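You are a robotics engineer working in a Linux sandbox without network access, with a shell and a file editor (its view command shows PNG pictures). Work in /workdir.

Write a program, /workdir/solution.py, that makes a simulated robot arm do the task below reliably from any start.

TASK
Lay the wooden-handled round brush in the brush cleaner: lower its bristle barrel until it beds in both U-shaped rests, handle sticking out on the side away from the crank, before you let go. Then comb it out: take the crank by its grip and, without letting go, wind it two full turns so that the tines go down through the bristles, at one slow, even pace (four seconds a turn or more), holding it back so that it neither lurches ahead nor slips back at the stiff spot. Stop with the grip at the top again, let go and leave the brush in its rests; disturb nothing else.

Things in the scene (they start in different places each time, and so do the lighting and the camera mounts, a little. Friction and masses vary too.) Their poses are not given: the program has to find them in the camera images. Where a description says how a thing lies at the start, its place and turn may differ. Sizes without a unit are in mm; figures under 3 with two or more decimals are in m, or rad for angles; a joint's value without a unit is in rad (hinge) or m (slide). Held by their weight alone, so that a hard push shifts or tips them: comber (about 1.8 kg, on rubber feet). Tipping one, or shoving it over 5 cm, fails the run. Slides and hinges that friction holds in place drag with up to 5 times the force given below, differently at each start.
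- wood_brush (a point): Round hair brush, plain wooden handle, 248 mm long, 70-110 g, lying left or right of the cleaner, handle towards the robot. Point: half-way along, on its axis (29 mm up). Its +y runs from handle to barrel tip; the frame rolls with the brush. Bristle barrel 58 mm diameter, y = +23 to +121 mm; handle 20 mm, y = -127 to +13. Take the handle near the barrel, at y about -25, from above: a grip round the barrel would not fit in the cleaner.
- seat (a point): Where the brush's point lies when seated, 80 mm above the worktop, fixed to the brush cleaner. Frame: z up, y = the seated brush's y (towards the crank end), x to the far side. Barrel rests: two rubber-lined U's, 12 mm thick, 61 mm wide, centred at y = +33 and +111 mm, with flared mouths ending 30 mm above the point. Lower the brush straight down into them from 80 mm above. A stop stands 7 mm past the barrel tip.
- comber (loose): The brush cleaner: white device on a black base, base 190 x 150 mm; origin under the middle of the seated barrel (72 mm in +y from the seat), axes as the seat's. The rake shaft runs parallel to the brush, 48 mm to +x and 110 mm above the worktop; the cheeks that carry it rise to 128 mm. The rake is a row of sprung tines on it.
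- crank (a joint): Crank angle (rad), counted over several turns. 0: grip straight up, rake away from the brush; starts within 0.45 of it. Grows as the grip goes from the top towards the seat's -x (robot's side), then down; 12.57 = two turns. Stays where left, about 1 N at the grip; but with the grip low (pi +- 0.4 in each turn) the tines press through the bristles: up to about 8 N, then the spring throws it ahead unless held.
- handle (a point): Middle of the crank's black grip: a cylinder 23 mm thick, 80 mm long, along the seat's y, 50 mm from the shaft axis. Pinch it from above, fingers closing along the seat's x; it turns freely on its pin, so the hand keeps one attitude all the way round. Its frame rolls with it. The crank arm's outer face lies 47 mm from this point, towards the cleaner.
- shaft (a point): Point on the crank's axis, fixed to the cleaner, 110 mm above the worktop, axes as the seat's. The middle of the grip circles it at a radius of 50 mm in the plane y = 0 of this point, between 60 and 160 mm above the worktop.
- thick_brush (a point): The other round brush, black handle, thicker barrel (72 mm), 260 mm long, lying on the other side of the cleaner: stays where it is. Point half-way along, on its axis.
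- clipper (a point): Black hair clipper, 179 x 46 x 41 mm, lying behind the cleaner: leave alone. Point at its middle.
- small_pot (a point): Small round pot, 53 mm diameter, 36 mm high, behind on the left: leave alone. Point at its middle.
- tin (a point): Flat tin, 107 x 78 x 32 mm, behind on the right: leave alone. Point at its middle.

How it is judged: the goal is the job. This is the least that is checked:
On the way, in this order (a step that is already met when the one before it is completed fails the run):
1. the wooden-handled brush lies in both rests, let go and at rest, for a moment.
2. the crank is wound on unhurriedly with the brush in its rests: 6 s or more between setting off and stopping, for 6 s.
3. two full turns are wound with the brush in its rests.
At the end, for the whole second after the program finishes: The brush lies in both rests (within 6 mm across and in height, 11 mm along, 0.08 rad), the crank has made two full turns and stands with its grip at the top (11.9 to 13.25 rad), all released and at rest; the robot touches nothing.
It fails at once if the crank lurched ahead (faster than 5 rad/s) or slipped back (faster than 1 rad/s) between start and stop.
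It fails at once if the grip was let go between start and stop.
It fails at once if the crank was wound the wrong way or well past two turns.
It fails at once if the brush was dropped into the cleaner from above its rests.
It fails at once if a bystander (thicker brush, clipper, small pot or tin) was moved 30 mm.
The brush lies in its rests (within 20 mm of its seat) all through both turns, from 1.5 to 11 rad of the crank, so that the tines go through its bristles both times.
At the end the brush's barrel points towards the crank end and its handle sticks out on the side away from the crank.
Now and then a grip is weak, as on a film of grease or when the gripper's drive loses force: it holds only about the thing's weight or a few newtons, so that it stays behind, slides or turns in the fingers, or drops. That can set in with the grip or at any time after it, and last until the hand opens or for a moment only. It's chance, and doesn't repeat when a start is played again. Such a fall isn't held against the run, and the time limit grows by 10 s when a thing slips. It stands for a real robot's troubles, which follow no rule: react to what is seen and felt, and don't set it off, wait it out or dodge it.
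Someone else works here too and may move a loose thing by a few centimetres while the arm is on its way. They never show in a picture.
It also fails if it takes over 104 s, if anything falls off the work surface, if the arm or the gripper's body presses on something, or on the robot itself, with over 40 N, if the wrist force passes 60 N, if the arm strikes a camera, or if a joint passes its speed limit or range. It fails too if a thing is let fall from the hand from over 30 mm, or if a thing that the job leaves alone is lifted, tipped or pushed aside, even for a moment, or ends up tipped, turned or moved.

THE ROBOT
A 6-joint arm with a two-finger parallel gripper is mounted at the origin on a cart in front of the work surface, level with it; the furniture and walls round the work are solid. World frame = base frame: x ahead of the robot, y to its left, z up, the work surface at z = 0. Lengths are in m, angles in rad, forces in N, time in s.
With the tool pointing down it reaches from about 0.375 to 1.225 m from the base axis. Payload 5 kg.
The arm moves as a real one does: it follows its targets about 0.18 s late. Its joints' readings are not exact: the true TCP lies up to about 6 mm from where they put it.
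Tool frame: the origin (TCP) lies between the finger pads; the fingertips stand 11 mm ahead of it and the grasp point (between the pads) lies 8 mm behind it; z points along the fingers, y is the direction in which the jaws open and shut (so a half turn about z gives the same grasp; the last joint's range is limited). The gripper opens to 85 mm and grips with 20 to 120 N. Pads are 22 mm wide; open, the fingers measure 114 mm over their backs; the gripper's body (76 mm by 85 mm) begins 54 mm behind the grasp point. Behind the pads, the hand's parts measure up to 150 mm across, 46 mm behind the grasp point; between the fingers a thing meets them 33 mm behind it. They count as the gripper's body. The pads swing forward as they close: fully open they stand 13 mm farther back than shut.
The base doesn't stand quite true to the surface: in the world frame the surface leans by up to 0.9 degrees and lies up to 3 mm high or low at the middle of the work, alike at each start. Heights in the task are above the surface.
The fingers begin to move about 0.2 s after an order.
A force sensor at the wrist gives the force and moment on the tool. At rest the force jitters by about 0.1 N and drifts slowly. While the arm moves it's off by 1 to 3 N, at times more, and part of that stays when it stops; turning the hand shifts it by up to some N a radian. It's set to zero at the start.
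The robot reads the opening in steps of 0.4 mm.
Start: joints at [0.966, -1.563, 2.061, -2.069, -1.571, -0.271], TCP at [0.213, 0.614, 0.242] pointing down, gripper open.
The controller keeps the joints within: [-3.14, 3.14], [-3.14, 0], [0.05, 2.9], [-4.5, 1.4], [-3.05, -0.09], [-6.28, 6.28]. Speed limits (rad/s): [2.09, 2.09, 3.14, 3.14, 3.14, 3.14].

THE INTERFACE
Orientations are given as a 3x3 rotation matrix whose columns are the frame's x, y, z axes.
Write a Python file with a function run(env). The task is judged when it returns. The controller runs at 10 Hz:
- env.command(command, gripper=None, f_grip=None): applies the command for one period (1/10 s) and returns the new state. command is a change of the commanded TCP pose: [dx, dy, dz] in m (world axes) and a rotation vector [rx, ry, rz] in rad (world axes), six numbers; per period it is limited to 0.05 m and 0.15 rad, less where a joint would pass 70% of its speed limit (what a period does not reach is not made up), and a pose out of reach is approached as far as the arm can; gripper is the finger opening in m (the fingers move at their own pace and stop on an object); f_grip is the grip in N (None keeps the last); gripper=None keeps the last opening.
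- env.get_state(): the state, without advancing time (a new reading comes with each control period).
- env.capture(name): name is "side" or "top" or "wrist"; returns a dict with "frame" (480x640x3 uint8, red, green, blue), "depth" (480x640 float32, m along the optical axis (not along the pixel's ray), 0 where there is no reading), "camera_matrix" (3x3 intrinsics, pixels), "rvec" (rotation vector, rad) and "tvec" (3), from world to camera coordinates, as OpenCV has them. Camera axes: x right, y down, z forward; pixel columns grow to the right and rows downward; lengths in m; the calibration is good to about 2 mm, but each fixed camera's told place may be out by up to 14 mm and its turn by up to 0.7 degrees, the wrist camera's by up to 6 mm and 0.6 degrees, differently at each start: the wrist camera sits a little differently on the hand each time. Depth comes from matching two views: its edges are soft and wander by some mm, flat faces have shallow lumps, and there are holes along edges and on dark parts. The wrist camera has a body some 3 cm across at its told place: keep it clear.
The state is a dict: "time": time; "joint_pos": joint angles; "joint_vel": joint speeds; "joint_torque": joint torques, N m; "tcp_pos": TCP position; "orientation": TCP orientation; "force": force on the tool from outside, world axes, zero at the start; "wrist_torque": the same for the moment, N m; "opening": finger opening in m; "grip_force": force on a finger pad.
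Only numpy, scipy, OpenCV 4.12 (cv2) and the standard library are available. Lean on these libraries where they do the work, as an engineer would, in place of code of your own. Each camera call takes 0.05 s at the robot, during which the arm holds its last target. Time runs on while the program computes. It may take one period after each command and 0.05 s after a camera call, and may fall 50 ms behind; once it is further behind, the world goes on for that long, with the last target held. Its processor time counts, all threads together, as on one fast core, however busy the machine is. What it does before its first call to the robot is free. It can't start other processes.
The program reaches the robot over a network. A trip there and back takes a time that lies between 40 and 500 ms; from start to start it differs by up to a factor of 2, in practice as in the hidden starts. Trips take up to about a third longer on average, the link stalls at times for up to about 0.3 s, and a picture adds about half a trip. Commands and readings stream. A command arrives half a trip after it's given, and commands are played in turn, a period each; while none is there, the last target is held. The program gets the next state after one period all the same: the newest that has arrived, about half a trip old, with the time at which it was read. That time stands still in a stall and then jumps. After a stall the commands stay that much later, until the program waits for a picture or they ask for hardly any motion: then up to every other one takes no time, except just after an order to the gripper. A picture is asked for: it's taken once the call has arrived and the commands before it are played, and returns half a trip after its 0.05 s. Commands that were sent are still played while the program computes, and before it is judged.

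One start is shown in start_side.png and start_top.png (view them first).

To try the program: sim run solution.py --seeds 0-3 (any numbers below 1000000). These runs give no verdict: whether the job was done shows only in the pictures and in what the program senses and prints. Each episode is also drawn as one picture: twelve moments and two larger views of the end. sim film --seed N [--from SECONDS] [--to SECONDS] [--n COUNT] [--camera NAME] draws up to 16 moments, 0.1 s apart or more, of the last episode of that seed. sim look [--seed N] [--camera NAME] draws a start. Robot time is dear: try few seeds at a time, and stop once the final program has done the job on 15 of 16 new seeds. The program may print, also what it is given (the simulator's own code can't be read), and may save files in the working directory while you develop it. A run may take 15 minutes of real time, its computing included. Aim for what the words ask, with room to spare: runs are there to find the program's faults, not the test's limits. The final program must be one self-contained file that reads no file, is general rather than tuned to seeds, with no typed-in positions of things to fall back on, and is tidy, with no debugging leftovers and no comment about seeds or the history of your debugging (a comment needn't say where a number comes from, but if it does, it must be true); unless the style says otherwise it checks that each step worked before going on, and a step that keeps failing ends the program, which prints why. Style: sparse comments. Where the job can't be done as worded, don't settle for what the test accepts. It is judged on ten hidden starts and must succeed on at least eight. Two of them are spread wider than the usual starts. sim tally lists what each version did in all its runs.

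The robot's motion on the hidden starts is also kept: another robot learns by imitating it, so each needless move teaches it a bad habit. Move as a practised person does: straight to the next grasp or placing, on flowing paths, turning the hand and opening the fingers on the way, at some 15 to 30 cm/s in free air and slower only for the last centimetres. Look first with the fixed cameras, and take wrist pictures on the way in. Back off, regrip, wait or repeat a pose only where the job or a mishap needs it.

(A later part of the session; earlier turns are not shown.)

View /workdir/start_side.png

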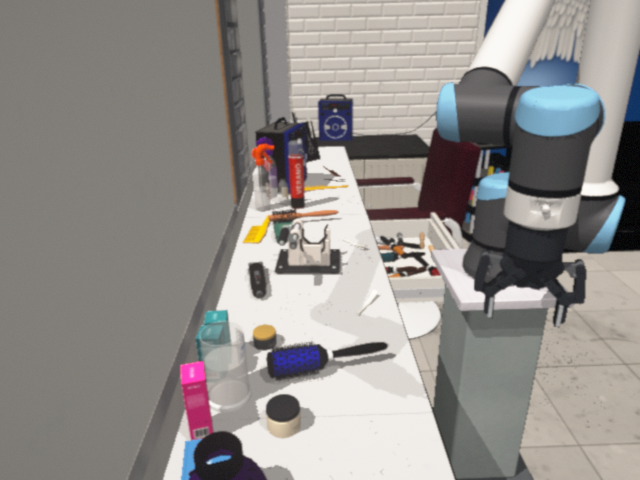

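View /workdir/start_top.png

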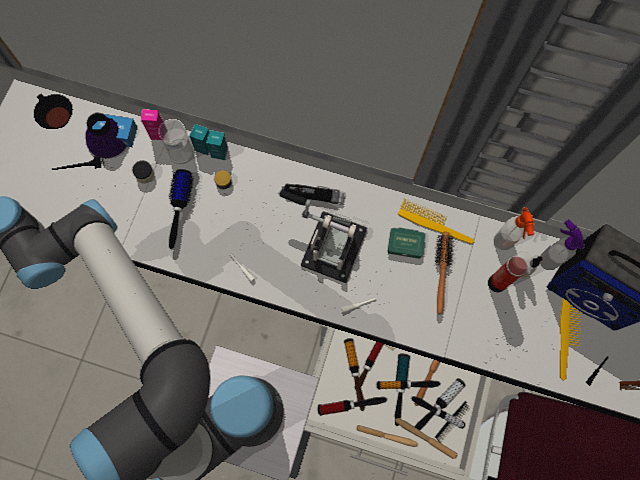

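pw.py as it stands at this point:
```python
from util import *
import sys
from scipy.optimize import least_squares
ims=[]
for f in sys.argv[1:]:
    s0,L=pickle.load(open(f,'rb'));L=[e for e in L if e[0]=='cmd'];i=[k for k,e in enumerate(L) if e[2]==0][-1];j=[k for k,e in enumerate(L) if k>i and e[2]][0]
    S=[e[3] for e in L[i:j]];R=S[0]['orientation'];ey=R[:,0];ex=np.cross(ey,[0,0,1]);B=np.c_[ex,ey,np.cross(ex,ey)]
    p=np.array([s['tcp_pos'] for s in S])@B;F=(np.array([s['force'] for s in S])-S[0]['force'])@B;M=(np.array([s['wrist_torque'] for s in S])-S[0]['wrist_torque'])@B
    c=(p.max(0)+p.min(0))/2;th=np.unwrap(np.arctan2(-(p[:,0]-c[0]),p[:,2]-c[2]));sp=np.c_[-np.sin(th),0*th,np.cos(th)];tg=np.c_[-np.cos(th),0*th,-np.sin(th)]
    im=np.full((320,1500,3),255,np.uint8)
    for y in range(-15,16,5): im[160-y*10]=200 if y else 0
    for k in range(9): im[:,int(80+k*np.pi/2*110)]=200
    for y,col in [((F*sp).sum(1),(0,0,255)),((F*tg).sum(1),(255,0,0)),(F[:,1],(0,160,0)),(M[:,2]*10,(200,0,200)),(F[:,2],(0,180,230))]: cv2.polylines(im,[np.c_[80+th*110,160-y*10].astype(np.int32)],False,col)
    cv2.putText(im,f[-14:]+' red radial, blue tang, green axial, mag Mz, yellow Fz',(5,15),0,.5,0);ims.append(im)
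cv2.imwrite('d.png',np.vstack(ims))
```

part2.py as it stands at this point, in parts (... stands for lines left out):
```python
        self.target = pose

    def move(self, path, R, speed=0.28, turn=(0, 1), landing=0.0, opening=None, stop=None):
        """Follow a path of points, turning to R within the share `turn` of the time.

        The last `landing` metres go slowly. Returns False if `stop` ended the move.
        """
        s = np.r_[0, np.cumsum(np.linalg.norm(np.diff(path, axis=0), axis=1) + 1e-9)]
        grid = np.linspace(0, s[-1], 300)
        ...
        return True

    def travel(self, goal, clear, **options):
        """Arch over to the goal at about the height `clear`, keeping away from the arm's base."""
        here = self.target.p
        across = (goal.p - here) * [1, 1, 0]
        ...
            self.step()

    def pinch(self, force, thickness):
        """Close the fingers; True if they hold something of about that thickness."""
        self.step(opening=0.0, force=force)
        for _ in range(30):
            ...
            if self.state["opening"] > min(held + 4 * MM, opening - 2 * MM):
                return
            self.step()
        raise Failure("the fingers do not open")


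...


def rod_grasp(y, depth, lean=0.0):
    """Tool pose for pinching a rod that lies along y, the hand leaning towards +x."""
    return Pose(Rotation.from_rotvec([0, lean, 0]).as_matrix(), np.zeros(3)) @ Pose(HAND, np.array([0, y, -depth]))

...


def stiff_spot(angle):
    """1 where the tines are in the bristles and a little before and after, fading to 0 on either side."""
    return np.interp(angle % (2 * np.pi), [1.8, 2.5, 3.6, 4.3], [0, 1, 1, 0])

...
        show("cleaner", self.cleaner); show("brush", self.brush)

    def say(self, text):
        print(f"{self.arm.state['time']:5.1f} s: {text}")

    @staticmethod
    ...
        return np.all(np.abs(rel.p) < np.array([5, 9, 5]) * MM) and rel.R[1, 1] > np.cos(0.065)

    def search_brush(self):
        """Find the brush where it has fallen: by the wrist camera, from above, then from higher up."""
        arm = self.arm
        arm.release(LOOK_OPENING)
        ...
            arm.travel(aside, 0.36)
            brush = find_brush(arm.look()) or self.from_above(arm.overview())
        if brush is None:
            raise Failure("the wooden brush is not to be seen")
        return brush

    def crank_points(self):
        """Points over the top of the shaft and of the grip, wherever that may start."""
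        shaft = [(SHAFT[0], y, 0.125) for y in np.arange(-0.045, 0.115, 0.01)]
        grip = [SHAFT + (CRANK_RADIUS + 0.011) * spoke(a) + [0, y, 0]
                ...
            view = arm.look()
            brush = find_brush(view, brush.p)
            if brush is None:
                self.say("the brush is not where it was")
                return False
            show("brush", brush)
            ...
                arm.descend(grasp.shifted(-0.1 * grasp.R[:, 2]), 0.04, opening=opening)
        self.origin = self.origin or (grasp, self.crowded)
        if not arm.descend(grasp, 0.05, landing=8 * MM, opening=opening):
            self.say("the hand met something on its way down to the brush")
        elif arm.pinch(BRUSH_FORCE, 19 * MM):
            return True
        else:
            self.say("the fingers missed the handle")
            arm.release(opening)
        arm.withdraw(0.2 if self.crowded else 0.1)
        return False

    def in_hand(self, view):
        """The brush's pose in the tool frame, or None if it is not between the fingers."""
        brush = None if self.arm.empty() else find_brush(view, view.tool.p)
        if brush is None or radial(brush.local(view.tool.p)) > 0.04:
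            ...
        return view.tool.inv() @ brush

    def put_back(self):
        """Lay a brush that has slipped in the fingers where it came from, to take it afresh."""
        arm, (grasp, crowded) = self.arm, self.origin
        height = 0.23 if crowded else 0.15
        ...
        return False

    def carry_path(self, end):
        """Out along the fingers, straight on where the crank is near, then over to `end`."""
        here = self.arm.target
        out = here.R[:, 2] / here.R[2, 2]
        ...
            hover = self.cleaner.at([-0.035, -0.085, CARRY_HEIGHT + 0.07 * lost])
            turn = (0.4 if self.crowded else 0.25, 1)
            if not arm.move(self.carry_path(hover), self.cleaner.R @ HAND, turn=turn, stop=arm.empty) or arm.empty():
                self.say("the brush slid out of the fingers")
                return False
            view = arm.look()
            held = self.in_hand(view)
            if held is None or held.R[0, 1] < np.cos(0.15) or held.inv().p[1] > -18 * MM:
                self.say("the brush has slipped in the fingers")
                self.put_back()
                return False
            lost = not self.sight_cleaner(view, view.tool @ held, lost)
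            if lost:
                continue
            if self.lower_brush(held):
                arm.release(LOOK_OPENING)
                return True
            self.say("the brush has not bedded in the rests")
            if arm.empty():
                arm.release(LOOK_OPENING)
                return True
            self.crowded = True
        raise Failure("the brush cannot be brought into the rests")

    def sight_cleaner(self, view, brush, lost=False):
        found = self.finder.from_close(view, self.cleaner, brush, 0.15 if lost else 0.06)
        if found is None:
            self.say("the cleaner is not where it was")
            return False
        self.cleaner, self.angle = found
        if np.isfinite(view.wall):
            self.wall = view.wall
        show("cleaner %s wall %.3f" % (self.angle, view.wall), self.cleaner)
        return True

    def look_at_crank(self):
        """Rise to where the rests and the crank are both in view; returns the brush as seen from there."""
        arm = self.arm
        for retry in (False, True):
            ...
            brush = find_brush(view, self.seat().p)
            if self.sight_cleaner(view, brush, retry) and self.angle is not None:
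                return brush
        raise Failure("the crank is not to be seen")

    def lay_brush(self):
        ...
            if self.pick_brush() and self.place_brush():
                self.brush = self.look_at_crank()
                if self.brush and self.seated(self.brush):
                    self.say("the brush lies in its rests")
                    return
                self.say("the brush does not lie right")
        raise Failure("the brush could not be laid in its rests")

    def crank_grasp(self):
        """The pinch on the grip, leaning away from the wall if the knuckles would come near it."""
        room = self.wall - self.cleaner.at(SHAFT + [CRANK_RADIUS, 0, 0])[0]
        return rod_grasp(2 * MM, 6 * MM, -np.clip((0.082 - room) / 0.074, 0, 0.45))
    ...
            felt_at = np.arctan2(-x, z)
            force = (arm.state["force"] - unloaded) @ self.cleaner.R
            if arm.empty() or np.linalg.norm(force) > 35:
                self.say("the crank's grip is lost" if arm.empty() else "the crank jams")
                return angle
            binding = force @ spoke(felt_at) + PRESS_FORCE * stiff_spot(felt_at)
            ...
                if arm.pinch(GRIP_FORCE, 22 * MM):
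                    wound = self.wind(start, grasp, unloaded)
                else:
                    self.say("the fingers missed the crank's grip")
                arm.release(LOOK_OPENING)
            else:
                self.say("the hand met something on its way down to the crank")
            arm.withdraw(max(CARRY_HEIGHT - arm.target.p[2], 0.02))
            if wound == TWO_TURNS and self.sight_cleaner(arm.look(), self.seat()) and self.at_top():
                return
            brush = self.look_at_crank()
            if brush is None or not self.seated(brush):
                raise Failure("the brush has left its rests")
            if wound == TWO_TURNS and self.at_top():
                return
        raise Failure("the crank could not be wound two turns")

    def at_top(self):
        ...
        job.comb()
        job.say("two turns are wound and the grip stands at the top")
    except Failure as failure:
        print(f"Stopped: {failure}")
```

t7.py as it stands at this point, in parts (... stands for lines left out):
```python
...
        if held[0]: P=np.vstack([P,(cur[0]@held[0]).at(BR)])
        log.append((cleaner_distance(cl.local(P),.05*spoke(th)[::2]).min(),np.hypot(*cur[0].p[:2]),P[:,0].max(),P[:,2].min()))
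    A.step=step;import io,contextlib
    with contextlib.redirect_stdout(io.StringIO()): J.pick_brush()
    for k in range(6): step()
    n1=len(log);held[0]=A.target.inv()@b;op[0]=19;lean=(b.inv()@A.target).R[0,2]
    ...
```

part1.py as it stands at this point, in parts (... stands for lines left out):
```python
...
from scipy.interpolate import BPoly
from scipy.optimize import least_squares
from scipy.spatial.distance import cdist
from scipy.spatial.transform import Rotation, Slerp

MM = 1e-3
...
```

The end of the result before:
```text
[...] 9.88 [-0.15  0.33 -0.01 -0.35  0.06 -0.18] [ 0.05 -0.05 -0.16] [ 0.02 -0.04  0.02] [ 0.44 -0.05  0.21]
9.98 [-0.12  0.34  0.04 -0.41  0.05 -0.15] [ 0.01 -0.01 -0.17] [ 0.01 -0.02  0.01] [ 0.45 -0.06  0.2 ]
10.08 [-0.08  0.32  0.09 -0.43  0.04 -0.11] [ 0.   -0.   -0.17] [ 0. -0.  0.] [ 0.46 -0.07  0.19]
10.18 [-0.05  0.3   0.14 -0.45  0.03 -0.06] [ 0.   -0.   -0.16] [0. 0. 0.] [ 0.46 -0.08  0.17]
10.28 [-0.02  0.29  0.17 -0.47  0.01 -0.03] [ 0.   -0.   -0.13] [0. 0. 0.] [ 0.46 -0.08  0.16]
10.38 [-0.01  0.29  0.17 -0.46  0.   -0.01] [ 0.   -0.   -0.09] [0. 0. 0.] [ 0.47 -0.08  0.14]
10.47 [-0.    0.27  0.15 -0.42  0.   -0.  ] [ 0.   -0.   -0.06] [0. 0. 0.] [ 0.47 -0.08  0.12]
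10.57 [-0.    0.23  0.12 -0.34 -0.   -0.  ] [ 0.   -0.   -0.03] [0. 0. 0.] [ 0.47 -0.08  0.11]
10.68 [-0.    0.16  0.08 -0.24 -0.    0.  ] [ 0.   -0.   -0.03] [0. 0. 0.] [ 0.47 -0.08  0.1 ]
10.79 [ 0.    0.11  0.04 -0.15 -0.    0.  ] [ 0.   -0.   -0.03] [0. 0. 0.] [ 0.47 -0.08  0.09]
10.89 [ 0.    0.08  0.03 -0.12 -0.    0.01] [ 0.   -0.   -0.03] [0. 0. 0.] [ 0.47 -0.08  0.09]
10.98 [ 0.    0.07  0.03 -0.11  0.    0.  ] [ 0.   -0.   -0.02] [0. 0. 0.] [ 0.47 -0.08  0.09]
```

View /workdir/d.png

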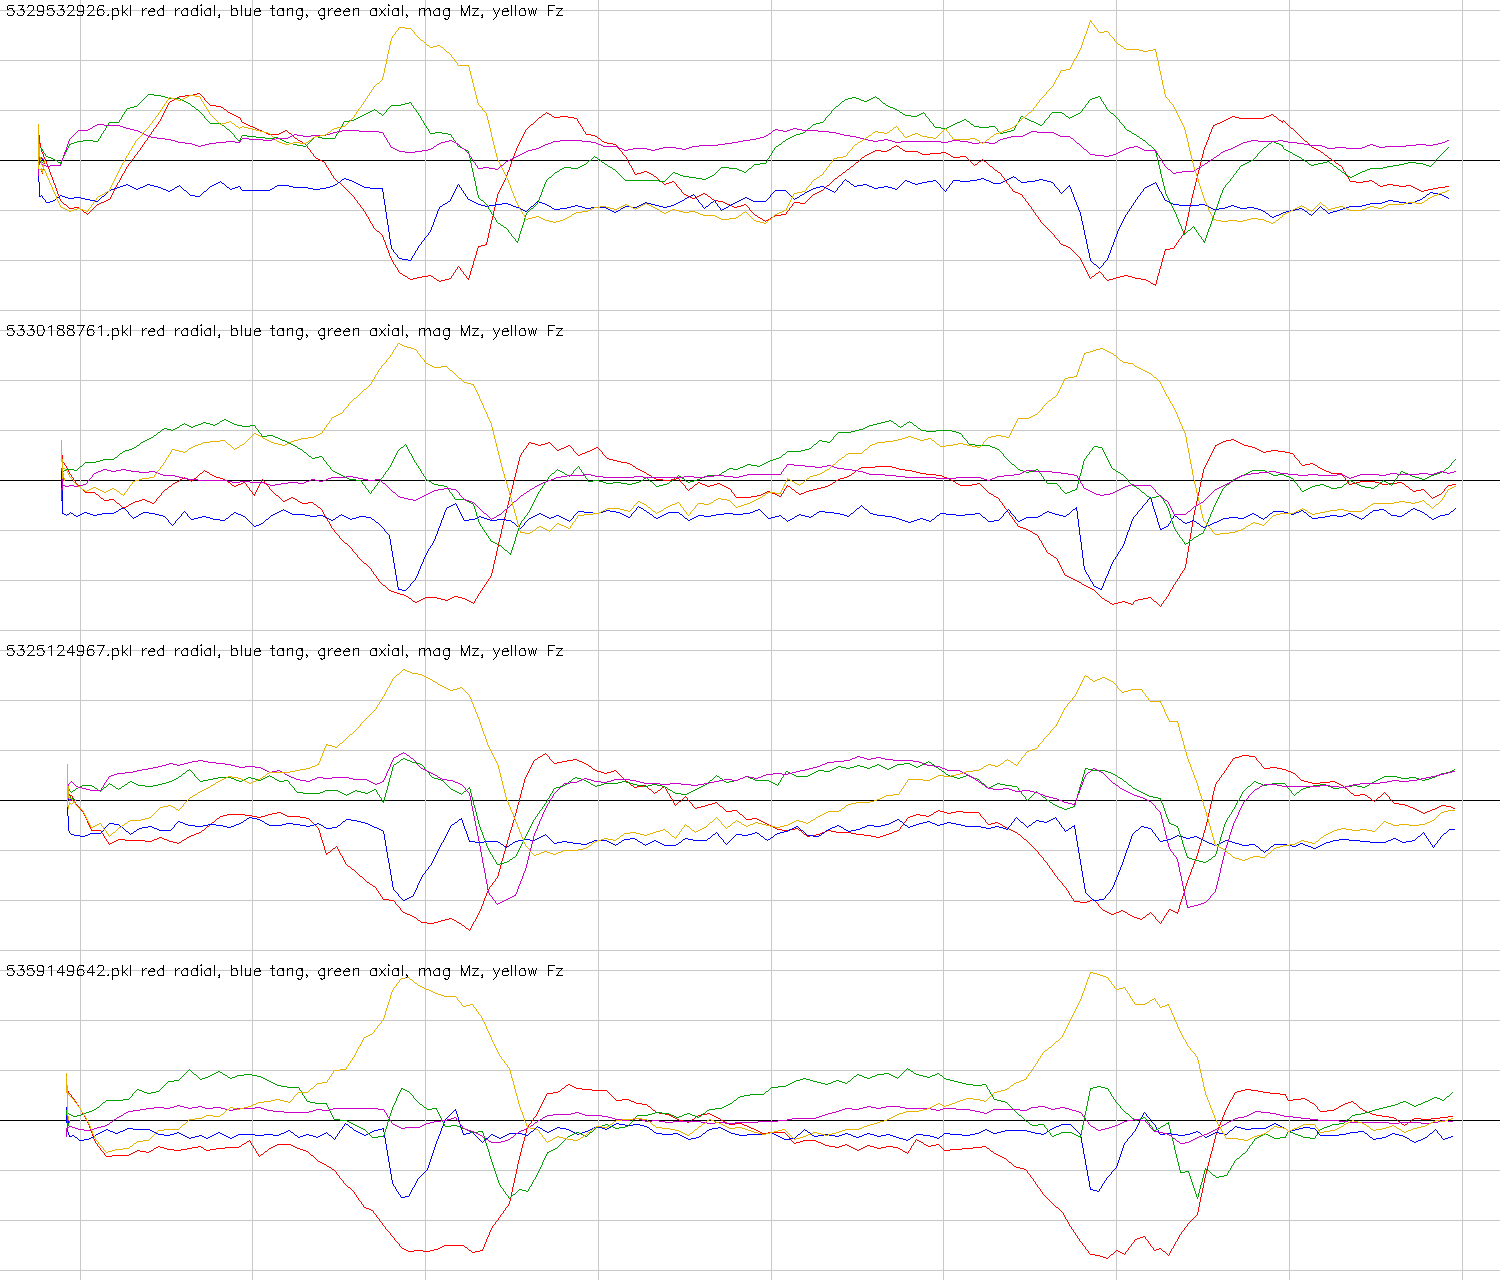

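```bash
cd /workdir; cat > part2.py <<'E'


# -------------------------------------------------------------------- motion

PERIOD = 0.1
LAG = 0.18
JOINT_SPEEDS = np.array([2.09, 2.09, 3.14, 3.14, 3.14, 3.14])


def curve(*controls):
    return BPoly(np.array(controls)[:, None], [0, 1])(np.linspace(0, 1, 80))


class Arm:
    def __init__(self, env):
        self.env = env
        self.state = env.get_state()
        self.target = self.measured()
        self.capped = False
        shot = env.capture("wrist")
        self.told_mount = self.target.inv() @ camera_pose(shot)
        self.mount = self.told_mount.shifted(camera_offset(shot, self.told_mount))

    def measured(self):
        return Pose(self.state["orientation"], self.state["tcp_pos"])

    def look(self):
        if self.capped:
            # The controller drops what it cannot reach in a period, so its target is no longer ours.
            for _ in range(12):
                self.step()
            self.target, self.capped = self.measured(), False
        shot = self.env.capture("wrist")
        self.state = self.env.get_state()
        tool = camera_pose(shot) @ self.told_mount.inv()
        return View(shot, tool @ self.mount, tool)

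    def overview(self):
        shot = self.env.capture("top")
        return View(shot, camera_pose(shot))

    def step(self, pose=None, opening=None, force=None):
        pose = pose or self.target
        turn = Rotation.from_matrix(pose.R @ self.target.R.T).as_rotvec()
        self.state = self.env.command(np.r_[pose.p - self.target.p, turn], opening, force)
        self.target = pose
        self.capped |= bool(np.any(np.abs(self.state["joint_vel"]) > 0.66 * JOINT_SPEEDS))

    def move(self, path, R, speed=0.28, turn=(0, 1), landing=0.0, opening=None, stop=None):
        """Follow a path of points, turning to R within the share `turn` of the time.

        The last `landing` metres go slowly. Returns False if `stop` ended the move.
        """
        s = np.r_[0, np.cumsum(np.linalg.norm(np.diff(path, axis=0), axis=1) + 1e-9)]
        grid = np.linspace(0, s[-1], 300)
        left = s[-1] - grid
        v = np.minimum.reduce([np.full_like(grid, speed), np.sqrt(1.2 * grid), np.sqrt(left),
                               np.sqrt(0.035 ** 2 + 0.8 * np.maximum(left - landing, 0))])
        t = np.r_[0, np.cumsum(2 * np.diff(grid) / (v[1:] + v[:-1]))]
        rotation = Rotation.from_matrix(R @ self.target.R.T).as_rotvec()

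        def sample(count):
            share = np.linspace(0, 1, count + 1)
            along = np.interp(share * t[-1], t, grid)
            eased = (1 - np.cos(np.interp(share, turn, [0, np.pi]))) / 2
            return np.column_stack([np.interp(along, s, axis) for axis in path.T]), eased[:, None] * rotation

        # The last joint turns the hand and also undoes the swing of the base; neither may go too fast.
        points, turns = sample(50)
        swing = 1.5 * np.diff(np.arctan2(points[:, 1], points[:, 0]))
        turns = np.diff(turns, axis=0)
        count = max(t[-1] / PERIOD, 50 * np.linalg.norm(turns, axis=1).max() / 0.14,
                    50 * np.abs(turns[:, 2] - swing).max() / 0.185)
        points, turns = sample(int(np.ceil(count)))
        for point, attitude in zip(points[1:], Rotation.from_rotvec(turns[1:]).as_matrix() @ self.target.R):
            self.step(Pose(attitude, point), opening)
            opening = None
            if stop and stop():
                return False
        return True

    def travel(self, goal, clear, **options):
        """Arch over to the goal at about the height `clear`, keeping away from the arm's base."""
        here = self.target.p
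        across = (goal.p - here) * [1, 1, 0]
        clear = min(clear, goal.p[2] + 0.5 * np.linalg.norm(across))
        leave = (0.35 if here[2] > clear - 0.03 else 0) * across + 1.2 * max(clear - here[2], 0) * UP
        arrive = (0.55 if goal.p[2] > clear - 0.03 else 0.15) * across - 1.3 * max(clear - goal.p[2], 0) * UP
        path = curve(here, here + leave, goal.p - arrive, goal.p)
        reach = np.linalg.norm(path[:, :2], axis=1)
        bow = np.clip(0.43 - reach[len(path) // 2], 0, 0.2 * np.linalg.norm(across))
        path[:, :2] *= (1 + bow * np.sin(np.linspace(0, np.pi, len(path))) ** 2 / reach)[:, None]
        return self.move(path, goal.R, **options)

    def descend(self, goal, straight, up=None, holding=False, **options):
        """Swing in over the goal and come straight in for the last `straight` metres.

        Returns False if something is in the way, or if what the hand is `holding` falls.
        """
        up = -goal.R[:, 2] if up is None else up
        here, rest = self.target.p, self.state["force"]
        drop = max((here - goal.p) @ up, straight)
        path = curve(here, goal.p + (0.8 * drop + 0.2 * straight) * up, goal.p + straight * up)

        def stop():
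            return np.linalg.norm(self.state["force"] - rest) > 14 or (holding and self.empty())

        if self.move(np.vstack([path, goal.p]), goal.R, turn=(0, 0.5), stop=stop, **options):
            return True
        self.step(self.target.shifted(np.clip(self.state["tcp_pos"] - self.target.p, -0.025, 0.025)))
        return False

    def withdraw(self, distance):
        here = self.target
        self.move(curve(here.p, here.at([0, 0, -distance])), here.R)

    def settle(self):
        for _ in range(12):
            if np.linalg.norm(self.state["tcp_pos"] - self.target.p) < 1 * MM:
                break
            self.step()

    def pinch(self, force, thickness):
        """Close the fingers; True if they hold something of about that thickness."""
        self.step(opening=0.0, force=force)
        for _ in range(30):
            before = self.state
            self.step()
            stopped = self.state["time"] > before["time"] and before["opening"] - self.state["opening"] < 0.5 * MM
            if self.state["grip_force"] > 15 or (stopped and self.state["opening"] < thickness + 6 * MM):
                break
        return abs(self.state["opening"] - thickness) < 6 * MM

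    def empty(self):
        return self.state["opening"] < 10 * MM

    def release(self, opening):
        held = self.state["opening"]
        self.step(opening=opening)
        for _ in range(20):
            if self.state["opening"] > min(held + 4 * MM, opening - 2 * MM):
                return
            self.step()
        raise Failure("the fingers do not open")


# ----------------------------------------------------------------------- job

HAND = np.array([[0.0, 1, 0], [1, 0, 0], [0, 0, -1]])  # tool axes for a pinch from above on a rod along y
CARRY_HEIGHT = 0.225
LOOK_OPENING, NARROW_OPENING = 60 * MM, 44 * MM
BRUSH_FORCE, GRIP_FORCE = 50, 90
PACE = 2 * np.pi / 7  # rad/s
TWO_TURNS = 4 * np.pi
YIELD = 0.01 * MM  # per period and newton of binding force on the crank
PRESS_DEPTH, PRESS_FORCE = 1.3 * MM, 9.0
ATTEMPTS = 4


def rod_grasp(y, depth, lean=0.0):
    """Tool pose for pinching a rod that lies along y, the hand leaning towards +x."""
    return Pose(Rotation.from_rotvec([0, lean, 0]).as_matrix(), np.zeros(3)) @ Pose(HAND, np.array([0, y, -depth]))


def plan_grasp(brush, obstacles):
    """Tool pose and opening for the handle: upright and near the barrel unless that would graze something."""
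    obstacles = thin(obstacles[np.linalg.norm((obstacles - brush.p)[:, :2], axis=1) < 0.2], 1200)
    axes = axes_along(np.r_[brush.R[:2, 1], np.clip(brush.R[2, 1], -0.45, 0.45)])
    plans = []
    for y in (-27, -45, -65, -85):
        for lean in np.linspace(-0.5, 0.5, 9):
            opening = LOOK_OPENING if lean == 0 else NARROW_OPENING
            tool = Pose(axes, brush.at([0, y * MM, 0])) @ rod_grasp(0, (8 - 12 * abs(lean)) * MM, lean)
            # Fingers, links, knuckles, body, camera, barrel and handle as they sweep along the tool's
            # axis, in mm: middle x and y, half widths in x and y, foremost z.
            parts = np.array([(0, 0, 12, opening / MM / 2 + 14, 10), (0, 0, 20, 52, -32), (0, 0, 20, 67, -48),
                              (0, 0, 40, 45, -62), (66, 14, 20, 20, -115), (72 - y, 0, 50, 29, -25),
                              (-52 - y, 0, 75, 11, -15)])[:, None] * MM
            points = tool.local(obstacles)
            beside = np.abs(points[:, :2] - parts[..., :2]) - parts[..., 2:4]
            gaps = extrude(extrude(beside[..., 0], beside[..., 1]), points[:, 2] - parts[..., 4])
            gap = np.partition(gaps, 2, axis=1)[:, 2] if len(points) > 2 else np.inf
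            cost = np.sum(np.maximum(2 - gap / 0.01, 0) ** 2) + 3 * lean ** 2 + ((y + 27) / 60) ** 2
            plans.append((cost, tool, opening))
    return min(plans, key=lambda plan: plan[0])[1:]


def stiff_spot(angle):
    """1 where the tines are in the bristles and a little before and after, fading to 0 on either side."""
    return np.interp(angle % (2 * np.pi), [1.8, 2.5, 3.6, 4.3], [0, 1, 1, 0])


class Winder:
    """Takes the held grip round its circle, giving way to the forces that do not drive it."""

    def __init__(self, arm, cleaner, grasp, angle, unloaded):
        self.arm, self.cleaner, self.grasp, self.angle, self.unloaded = arm, cleaner, grasp, angle, unloaded
        self.shift = np.zeros(3)

    def sweep(self, end, pace, press):
        """Go evenly to the angle `end`, yielding the angle and the force of each fresh reading."""
        ramp = 6
        count = int(abs(end - self.angle) / pace / PERIOD) + ramp
        strides = np.minimum(np.minimum(np.arange(count) + 1, count - np.arange(count)), ramp)
        for stride in strides * (end - self.angle) / strides.sum():
            # The lagging arm cuts the curve, so its target runs a little wide. At the stiff spot it
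            # runs wider still: bearing down there keeps the cleaner from skidding on its feet.
            self.angle += stride
            behind = LAG * stride / PERIOD
            radius = CRANK_RADIUS * np.hypot(1, behind) + press * stiff_spot(self.angle - behind)
            centre, read_at = SHAFT + self.shift, self.arm.state["time"]
            self.arm.step(self.cleaner @ self.grasp.shifted(centre + radius * spoke(self.angle)))
            state = self.arm.state
            if state["time"] > read_at:
                x, _, z = self.cleaner.local(state["tcp_pos"]) - self.grasp.p - centre
                yield np.arctan2(-x, z), (state["force"] - self.unloaded) @ self.cleaner.R

    def wind(self):
        """Wind up to two turns; returns None, or what stopped it."""
        for press in PRESS_DEPTH * np.array([1, 2, 3]):
            lifting = 0
            for angle, force in self.sweep(TWO_TURNS, PACE, press):
                if self.arm.empty():
                    return "the crank's grip slid out of the fingers"
                if np.linalg.norm(force) > 35:
                    return "the crank jams"
                lifting = lifting + 1 if angle < 0 and force[2] < -10 else 0
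                if lifting == 3:
                    break
                binding = force @ spoke(angle) + PRESS_FORCE * stiff_spot(angle)
                self.shift = np.clip(self.shift + YIELD * (binding * spoke(angle) + force * [0, 1, 0]), -8 * MM, 8 * MM)
            else:
                self.arm.step()
                return None
            print("the crank is stuck at the stiff spot and the cleaner comes up with it: setting it down")
            for _ in self.sweep(self.angle - (self.angle - np.pi) % (2 * np.pi) - 0.3, 0.7 * PACE, press):
                pass
        return "the crank does not pass the stiff spot"


class Job:
    def __init__(self, env):
        self.finder = CleanerFinder()
        self.arm = Arm(env)
        view = self.arm.overview()
        self.cleaner = self.finder.from_afar(view)
        self.brush = self.brush_from_afar(view)
        self.wall = view.wall
        self.angle = None
        self.origin = None
        self.crowded = False

    def say(self, text):
        print(f"{self.arm.state['time']:5.1f} s: {text}")

    @staticmethod
    def brush_from_afar(view):
        brush = find_brush(view)
        if brush is None:
            return None
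        height = max(view.table.local(brush.p)[2] - 8 * MM, 29 * MM)
        return Pose(axes_along(brush.R[:, 1] * [1, 1, 0]), np.r_[brush.p[:2], height])

    def seat(self):
        return Pose(self.cleaner.R, self.cleaner.at(SEAT))

    def seated(self, brush):
        off = self.seat().inv() @ brush
        return np.all(np.abs(off.p) < np.array([5, 8, 5]) * MM) and off.R[1, 1] > np.cos(0.065)

    def sight_cleaner(self, view, brush, widely=False):
        found = self.finder.from_close(view, self.cleaner, brush, 0.15 if widely else 0.06)
        if found is None:
            self.say("the cleaner is not where it was")
            return False
        self.cleaner, self.angle = found
        if np.isfinite(view.wall):
            self.wall = view.wall
        return True

    def crank_points(self):
        """Points over the top of the shaft and of the grip, wherever that may start."""
        shaft = [(SHAFT[0], y, 0.125) for y in np.arange(-0.045, 0.115, 0.01)]
        grip = [SHAFT + (CRANK_RADIUS + 0.011) * spoke(a) + [0, y, 0]
                for y in np.arange(-0.05, 0.041, 0.01) for a in np.linspace(-0.5, 0.5, 7)]
        return self.cleaner.at(np.vstack([shaft, grip]))

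    def gap_to_crank(self, brush, y0, y1):
        stretch = brush.at(np.linspace(y0, y1, 10)[:, None] * [0, 1, 0])
        return cdist(stretch[:, :2], self.crank_points()[:, :2]).min()

    def search_brush(self):
        """Find the brush where it has fallen: by the wrist camera, from above, then from higher up."""
        arm = self.arm
        arm.release(LOOK_OPENING)
        brush = find_brush(arm.look()) or self.brush_from_afar(arm.overview())
        if brush is None:
            arm.travel(Pose(arm.target.R, np.r_[arm.target.p[:2], 0.34]), 0.34)
            brush = find_brush(arm.look()) or self.brush_from_afar(arm.overview())
        if brush is None:
            raise Failure("the wooden brush is not to be seen")
        return brush

    def obstacles(self, view, brush):
        points = view.points[view.firm & ~view.wood & (view.height > 0.012)]
        local = brush.local(points)
        points = thin(points[radial(local) > np.where(np.abs(local[:, 1] - 0.07) < 0.06, 32 * MM, 16 * MM)], 3000)
        grip_seen = np.sum(np.linalg.norm(points - self.cleaner.at(SHAFT + CRANK_RADIUS * UP), axis=1) < 0.06) > 30
        return points if grip_seen else np.vstack([points, self.crank_points()])

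    def pick_brush(self):
        arm = self.arm
        brush = self.brush or self.search_brush()
        self.brush = None
        # Close by the crank the hand first looks from above the grip, to choose its way past it.
        heights = (0.2, 0.1) if self.gap_to_crank(brush, -0.05, 0.04) < 0.12 else (0.1,)
        grasp, opening = plan_grasp(Pose(axes_along(brush.R[:, 1] * [1, 1, 0]), brush.p), self.crank_points())
        hover = grasp.shifted(heights[0] * grasp.R[:, 2] / grasp.R[2, 2])
        behind = (arm.target.p - hover.p) * [1, 1, 0]
        arm.travel(hover.shifted(behind * 0.02 / max(np.linalg.norm(behind), 0.02)), 0.25, opening=LOOK_OPENING)
        obstacles = []
        for height in heights:
            if height < heights[0]:
                arm.descend(grasp.shifted(-height * grasp.R[:, 2]), 0.04, opening=opening)
            view = arm.look()
            brush = find_brush(view, brush.p)
            if brush is None:
                self.say("the brush is not where it was")
                return False
            obstacles.append(self.obstacles(view, brush))
            grasp, opening = plan_grasp(brush, np.vstack(obstacles))
        self.crowded = self.gap_to_crank(brush, -0.06, 0.12) < 0.14
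        self.origin = self.origin or (brush, grasp, heights[0])
        if not arm.descend(grasp, 0.05, landing=8 * MM, opening=opening):
            self.say("the hand met something on its way down to the brush")
        elif arm.pinch(BRUSH_FORCE, 19 * MM):
            return True
        else:
            self.say("the fingers missed the handle")
            arm.release(opening)
        arm.withdraw(heights[0])
        return False

    def in_hand(self, view):
        """The brush's pose in the tool frame, or None if it is not between the fingers."""
        brush = None if self.arm.empty() else find_brush(view, view.tool.p)
        if brush is None or radial(brush.local(view.tool.p)) > 0.04:
            return None
        return view.tool.inv() @ brush

    def put_back(self):
        """Lay a brush that has slipped in the fingers where it came from, to take it afresh."""
        arm, (brush, grasp, height) = self.arm, self.origin
        over = grasp.shifted(-(height + 0.04) * grasp.R[:, 2])
        if arm.travel(over, 0.28, speed=0.22, turn=(0, 0.8), stop=arm.empty):
            arm.descend(grasp.shifted(2 * MM * UP), height, holding=True, speed=0.1, landing=10 * MM)
        if not arm.empty():
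            arm.settle()
            arm.release(NARROW_OPENING)
            arm.withdraw(height)
            self.brush = brush

    def carry_path(self, end):
        """Out along the fingers, straight on where the crank is near, then over to `end`."""
        here = self.arm.target
        out = here.R[:, 2] / here.R[2, 2]
        climb = max(end[2] - here.p[2], 0)
        corner = here.p + (0.75 * climb if self.crowded else 0) * out
        arch = 0.25 * climb if self.cleaner.local(here.p)[1] > 0.1 else 0.05 * climb
        top = here.p + (0.9 * climb + arch) * out
        return np.vstack([here.p, curve(corner, top, end + (top - end) * [0.6, 0.6, 0] + 0.7 * arch * UP, end)])

    def lower_brush(self, held):
        """Lower the brush into the rests; True once it is seen to lie right and felt to bear on them."""
        arm, up = self.arm, self.cleaner.R[:, 2]
        goal = self.seat() @ held.inv().shifted(np.array([0, -1, -0.4]) * MM)
        free = arm.state["force"]
        if not arm.descend(goal, 0.08, up, holding=True, speed=0.18, landing=15 * MM):
            return False
        for _ in range(4):
            arm.settle()
            view = arm.look()
            held = self.in_hand(view)
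            if held is None or not self.seated(view.tool @ held):
                return False
            # A weak grip lets the handle slide in the fingers instead of passing on any force.
            left_behind = (view.tool.at(held.p) - self.seat().p) @ up > (view.tool.p - goal.p) @ up + 1.5 * MM
            if (arm.state["force"] - free) @ up > 1.2 or left_behind:
                return True
            arm.step(arm.target.shifted(-1.2 * MM * up))
            arm.step()
        return False

    def place_brush(self):
        arm, lost = self.arm, False
        for _ in range(3):
            # From a little on the robot's side the barrel does not hide the shaft.
            hover = self.cleaner.at([-0.035, -0.085, CARRY_HEIGHT + 0.07 * lost])
            turn = (0.35 if self.crowded else 0.25, 1)
            if not arm.move(self.carry_path(hover), self.cleaner.R @ HAND, turn=turn, stop=arm.empty):
                self.say("the brush slid out of the fingers")
                return False
            view = arm.look()
            held = self.in_hand(view)
            if held is None or held.R[0, 1] < np.cos(0.15) or held.inv().p[1] > -18 * MM:
                self.say("the brush has slipped in the fingers")
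                self.put_back()
                return False
            lost = not self.sight_cleaner(view, view.tool @ held, lost)
            if lost:
                continue
            # If it has fallen on the way down, the next look shows how it lies.
            if self.lower_brush(held) or arm.empty():
                arm.release(LOOK_OPENING)
                return True
            self.say("the brush has not bedded in the rests")
            self.crowded = True
        raise Failure("the brush cannot be brought into the rests")

    def look_at_crank(self):
        """Rise to where the rests and the crank are both in view; returns the brush as seen from there."""
        arm = self.arm
        for again in (False, True):
            hover = self.cleaner.at([0.04, 0.05, CARRY_HEIGHT + 0.07 * again])
            hover[0] = min(hover[0], self.wall - 0.09)
            here = arm.target.p
            climb = max(hover[2] - here[2], 0)
            arm.move(curve(here, here + 0.92 * climb * UP, hover + (here - hover) * [0.7, 0.7, 0], hover),
                     self.cleaner.R @ HAND, opening=LOOK_OPENING)
            view = arm.look()
            brush = find_brush(view, self.seat().p)
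            if self.sight_cleaner(view, brush, again) and self.angle is not None:
                return brush
        raise Failure("the crank is not to be seen")

    def lay_brush(self):
        for _ in range(ATTEMPTS):
            if self.pick_brush() and self.place_brush():
                self.brush = self.look_at_crank()
                if self.brush and self.seated(self.brush):
                    self.say("the brush lies in its rests")
                    return
                self.say("the brush does not lie right")
        raise Failure("the brush could not be laid in its rests")

    def crank_grasp(self):
        """The pinch on the grip, leaning away from the wall if the knuckles would come near it."""
        room = self.wall - self.cleaner.at(SHAFT + [CRANK_RADIUS, 0, 0])[0]
        return rod_grasp(2 * MM, 6 * MM, -np.clip((0.08 - room) / 0.074, 0, 0.48))

    def at_top(self):
        return self.angle is not None and abs(self.angle) < 0.4

    def comb(self):
        arm, wound = self.arm, 0.0
        for _ in range(ATTEMPTS):
            start = self.angle + 2 * np.pi * np.round((wound - 0.5 - self.angle) / (2 * np.pi))
            grasp = self.crank_grasp()
            goal = self.cleaner @ grasp.shifted(SHAFT + CRANK_RADIUS * spoke(start))
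            trouble = "the hand met something on its way down to the crank"
            if arm.descend(goal, 0.03, landing=8 * MM, opening=NARROW_OPENING):
                winder = Winder(arm, self.cleaner, grasp, start, arm.state["force"])
                trouble = winder.wind() if arm.pinch(GRIP_FORCE, 22 * MM) else "the fingers missed the crank's grip"
                wound = winder.angle
                arm.release(LOOK_OPENING)
            arm.withdraw(max(CARRY_HEIGHT - arm.target.p[2], 0.02))
            if trouble:
                self.say(trouble)
            elif self.sight_cleaner(arm.look(), self.seat()) and self.at_top():
                return
            brush = self.look_at_crank()
            if brush is None or not self.seated(brush):
                raise Failure("the brush has left its rests")
            if not trouble and self.at_top():
                return
        raise Failure("the crank could not be wound two turns")


def run(env):
    try:
        job = Job(env)
        job.lay_brush()
        job.comb()
        job.say(f"two turns are wound; the grip stands {job.angle:+.2f} rad from the top")
    except Failure as failure:
        print(f"Stopped: {failure}")
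E
sed -i 's/import Rotation, Slerp/import Rotation/' part1.py
cat > dbg.py <<'E'


def show(tag, pose):
    print(tag, np.round(pose.p * 1000, 1), np.round([np.arctan2(-pose.R[0, 1], pose.R[1, 1]), pose.R[2, 1]], 3))
def spy(cls, name, f):
    g = getattr(cls, name)
    def h(self, *a, **k):
        r = g(self, *a, **k); f(self, r, *a); return r
    setattr(cls, name, h)
spy(Job, 'seated', lambda s, r, b: (show('seated', s.seat().inv() @ b), print('   F', s.arm.state['force'].round(1))))
spy(Job, 'in_hand', lambda s, r, v: r and show('held', rod_grasp(-.027, .008) @ r))
spy(Job, 'sight_cleaner', lambda s, r, *a: show('cleaner %s' % (s.angle and round(s.angle, 3)), s.cleaner))
spy(Job, 'pick_brush', lambda s, r: s.origin and (show('brush', s.origin[0]), print('lean', (s.origin[0].inv() @ s.origin[1]).R[0, 2].round(2), s.origin[2], s.crowded)))
spy(Winder, 'wind', lambda s, r: print('shift', (s.shift * 1000).round(1), 'lean', s.grasp.R[0, 2].round(2)))
E
cat part1.py part2.py > solution.py; cat solution.py dbg.py wrap.py > dev.py; OMP_NUM_THREADS=1 python3 t7.py | tail -22; sim run dev.py --seeds 35,8,9,28 | tee out.txt
(cat solution.py; echo "PRESS_DEPTH, PRESS_FORCE, GRIP_FORCE = 0.0, 0.0, 50"; echo "_sw = Winder.sweep
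def sweep(s, end, pace, press):
    s.n = getattr(s, 'n', 0) + 1
    if s.n == 1: return _sw(s, end, pace, -1.2 * MM)
    global PRESS_FORCE; PRESS_FORCE = 9.0
    return _sw(s, end, pace, 1.3 * MM * (1 + (s.n - 1) // 2))
Winder.sweep = sweep"; cat dbg.py wrap.py) > stall.py; sim run stall.py --seeds 7 | tee out2.txt;  python3 pw.py $(grep -oh 'data/run.*' out.txt out2.txt)
```

View /workdir/d.png

```text
seed 35: ran (35.23 s, 0.86 s of it while the program computed)
  peaks (forces smoothed over 0.04 s; joint_speed as a share of its limit): {'wrist_N': 15.73, 'joint_speed': 0.59}; upsets: ['brush_wood was moved 22 mm at 2.4 s']
  printed:
    brush [462.9 295.5  28.1] [-1.025  0.014]
    lean 0.48 0.2 True
    held [-0.  58.6 -7.5] [-0.002 -0.013]
    cleaner None [427.1  65.1  -2.7] [ 0.264 -0.006]
    held [-0.1 58.7 -6.9] [-0.    -0.007]
    seated [-0.1 -0.9  0.3] [0.002 0.005]
       F [ 0.2 -0.3  0.1]
    held [-0.1 58.8 -6.1] [0.001 0.004]
    seated [-0.1 -0.9  0.1] [0.003 0.017]
       F [ 0.2 -1.   1.2]
    cleaner -0.363 [429.6  65.5  -2.2] [ 0.269 -0.005]
    seated [-1.2  2.3  1.3] [-0.006  0.006]
       F [0.6 0.1 0.3]
     15.2 s: the brush lies in its rests
    shift [ 0.6  0.6 -0.4] lean 0.0
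    cleaner 0.015 [432.   67.5  -2.1] [ 0.276 -0.002]
     33.8 s: two turns are wound; the grip stands +0.01 rad from the top
    /workdir/data/run_5570397757.pkl
seed 8: ran (36.43 s, 0.9 s of it while the program computed)
  peaks (forces smoothed over 0.04 s; joint_speed as a share of its limit): {'wrist_N': 14.51, 'joint_speed': 0.34}; upsets: ['brush_wood was moved 16 mm at 5.6 s']
  printed:
    brush [ 423.5 -399.9   27.7] [-1.913  0.017]
    lean 0.0 0.1 False
    held [-0.   1.2 -1.2] [ 0.006 -0.011]
    cleaner None [ 5.121e+02 -1.096e+02 -1.000e-01] [ 0.064 -0.006]
    held [-0.2  0.8 -1. ] [ 0.004 -0.002]
    seated [-0.2 -1.4 -0.1] [-0.002  0.008]
       F [ 0.  -0.8  0.7]
    cleaner -0.26 [ 5.135e+02 -1.076e+02  1.000e-01] [ 0.071 -0.004]
    seated [-1.2 -1.5  0.9] [-0.013  0.007]
       F [ 1.2 -0.1  0.4]
     16.2 s: the brush lies in its rests
    shift [0.2 0.2 0.5] lean 0.0
    cleaner 0.03 [ 5.147e+02 -1.058e+02  3.000e-01] [ 0.064 -0.002]
     35.0 s: two turns are wound; the grip stands +0.03 rad from the top
    /workdir/data/run_5575482148.pkl
seed 9: ran (33.02 s, 0.88 s of it while the program computed)
  peaks (forces smoothed over 0.04 s; joint_speed as a share of its limit): {'wrist_N': 14.43, 'joint_speed': 0.5}; upsets: ['brush_wood was moved 22 mm at 2.8 s']
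  printed:
    brush [486.2 384.   31.5] [-1.941  0.024]
    lean -0.0 0.1 False
    held [-0.1 -1.9 -1.2] [ 0.001 -0.01 ]
    cleaner None [ 608.  -106.1    2.8] [0.166 0.002]
    held [-0.1 -1.8 -0.9] [-0.003 -0.001]
    seated [-0.1 -1.  -0. ] [-0.004  0.009]
       F [-1.5 -0.6  1.4]
    cleaner 0.192 [ 609.5 -104.5    2.2] [0.168 0.003]
    seated [-0.8  1.5  0.9] [-0.004  0.005]
       F [ 0.2  1.  -0.2]
     13.7 s: the brush lies in its rests
    shift [ 0.7 -0.1  0.4] lean 0.0
    cleaner 0.009 [ 611.2 -102.9    1.3] [0.169 0.005]
     31.6 s: two turns are wound; the grip stands +0.01 rad from the top
    /workdir/data/run_5572301980.pkl
seed 28: ran (36.02 s, 0.92 s of it while the program computed)
  peaks (forces smoothed over 0.04 s; joint_speed as a share of its limit): {'wrist_N': 14.2, 'joint_speed': 0.32}
  printed:
    brush [ 505.2 -360.    29.5] [-0.931  0.023]
    lean 0.0 0.1 False
    held [-0.2 -3.8 -1.6] [ 0.007 -0.008]
    cleaner None [561.4  90.3   2.7] [0.281 0.003]
    held [-0.2 -3.8 -1.3] [ 0.006 -0.001]
    seated [-0. -1. -0.] [-0.001  0.006]
       F [-1.1 -1.   1.6]
    cleaner -0.076 [562.5  91.9   1.5] [0.282 0.005]
    seated [-0.4  1.1  0.8] [-0.006  0.005]
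       F [ 0.1  0.5 -0.3]
     14.8 s: the brush lies in its rests
    shift [ 0.1 -0.3  0.3] lean 0.0
     33.2 s: the cleaner is not where it was
    cleaner -0.076 [562.5  91.9   1.5] [0.282 0.005]
    cleaner 0.008 [562.7  92.3   1.4] [0.279 0.005]
    seated [-1.1  2.   1.1] [-0.014 -0.001]
       F [-0.2 -0.4  0.2]
     34.5 s: two turns are wound; the grip stands +0.01 rad from the top
    /workdir/data/run_5571936906.pkl
seed 8 drawn, picture: /workdir/pics/film_60_8.png
seed 9 drawn, picture: /workdir/pics/film_60_9.png
seed 28 drawn, picture: /workdir/pics/film_60_28.png
seed 35 drawn, picture: /workdir/pics/film_60_35.png
4 run
seed 7: ran (47.53 s, 0.94 s of it while the program computed)
  peaks (forces smoothed over 0.04 s; joint_speed as a share of its limit): {'wrist_N': 36.12, 'joint_speed': 0.49}
  printed:
    brush [472.6 243.9  29.5] [-1.65   0.015]
    lean -0.0 0.1 True
    held [-0.2  1.4 -0.8] [ 0.002 -0.011]
    cleaner None [ 5.712e+02 -5.180e+01  2.000e-01] [-0.135 -0.004]
    held [-0.2  1.4 -0.2] [0.006 0.013]
    seated [ 0.  -1.1  0.4] [0.004 0.024]
       F [-3.3 -2.7  3.9]
    cleaner -0.189 [573.1 -51.9   0.6] [-0.133 -0.003]
    seated [-0.8 -0.5  1.1] [-0.003  0.014]
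       F [ 0.1  0.3 -0.5]
     13.9 s: the brush lies in its rests
    the crank is stuck at the stiff spot and the cleaner comes up with it: setting it down
    shift [ 1.1  1.8 -0.1] lean 0.0
     36.3 s: the crank jams
    cleaner 2.85 [584.1 -54.9   0.9] [-0.098 -0.003]
    seated [-0.4 -2.6  1.4] [0.018 0.018]
       F [-0.7 -0.2  0.1]
    shift [ 0.7 -0.6 -1.1] lean 0.0
    cleaner -0.055 [585.9 -54.4   1.4] [-0.086 -0.002]
     46.1 s: two turns are wound; the grip stands -0.06 rad from the top
    /workdir/data/run_5624921119.pkl
seed 7 drawn, picture: /workdir/pics/film_61_7.png
1 run
Traceback (most recent call last):
  File "/workdir/t7.py", line 34, in <module>
    with contextlib.redirect_stdout(io.StringIO()): J.pick_brush()
                                                    ~~~~~~~~~~~~^^
  File "<string>", line 661, in pick_brush
  File "<string>", line 434, in travel
  File "<string>", line 417, in move
  File "/workdir/t7.py", line 27, in step
    st(pose,opening,force)
    ~~^^^^^^^^^^^^^^^^^^^^
  File "<string>", line 388, in step
AttributeError: 'Arm' object has no attribute 'capped'
```

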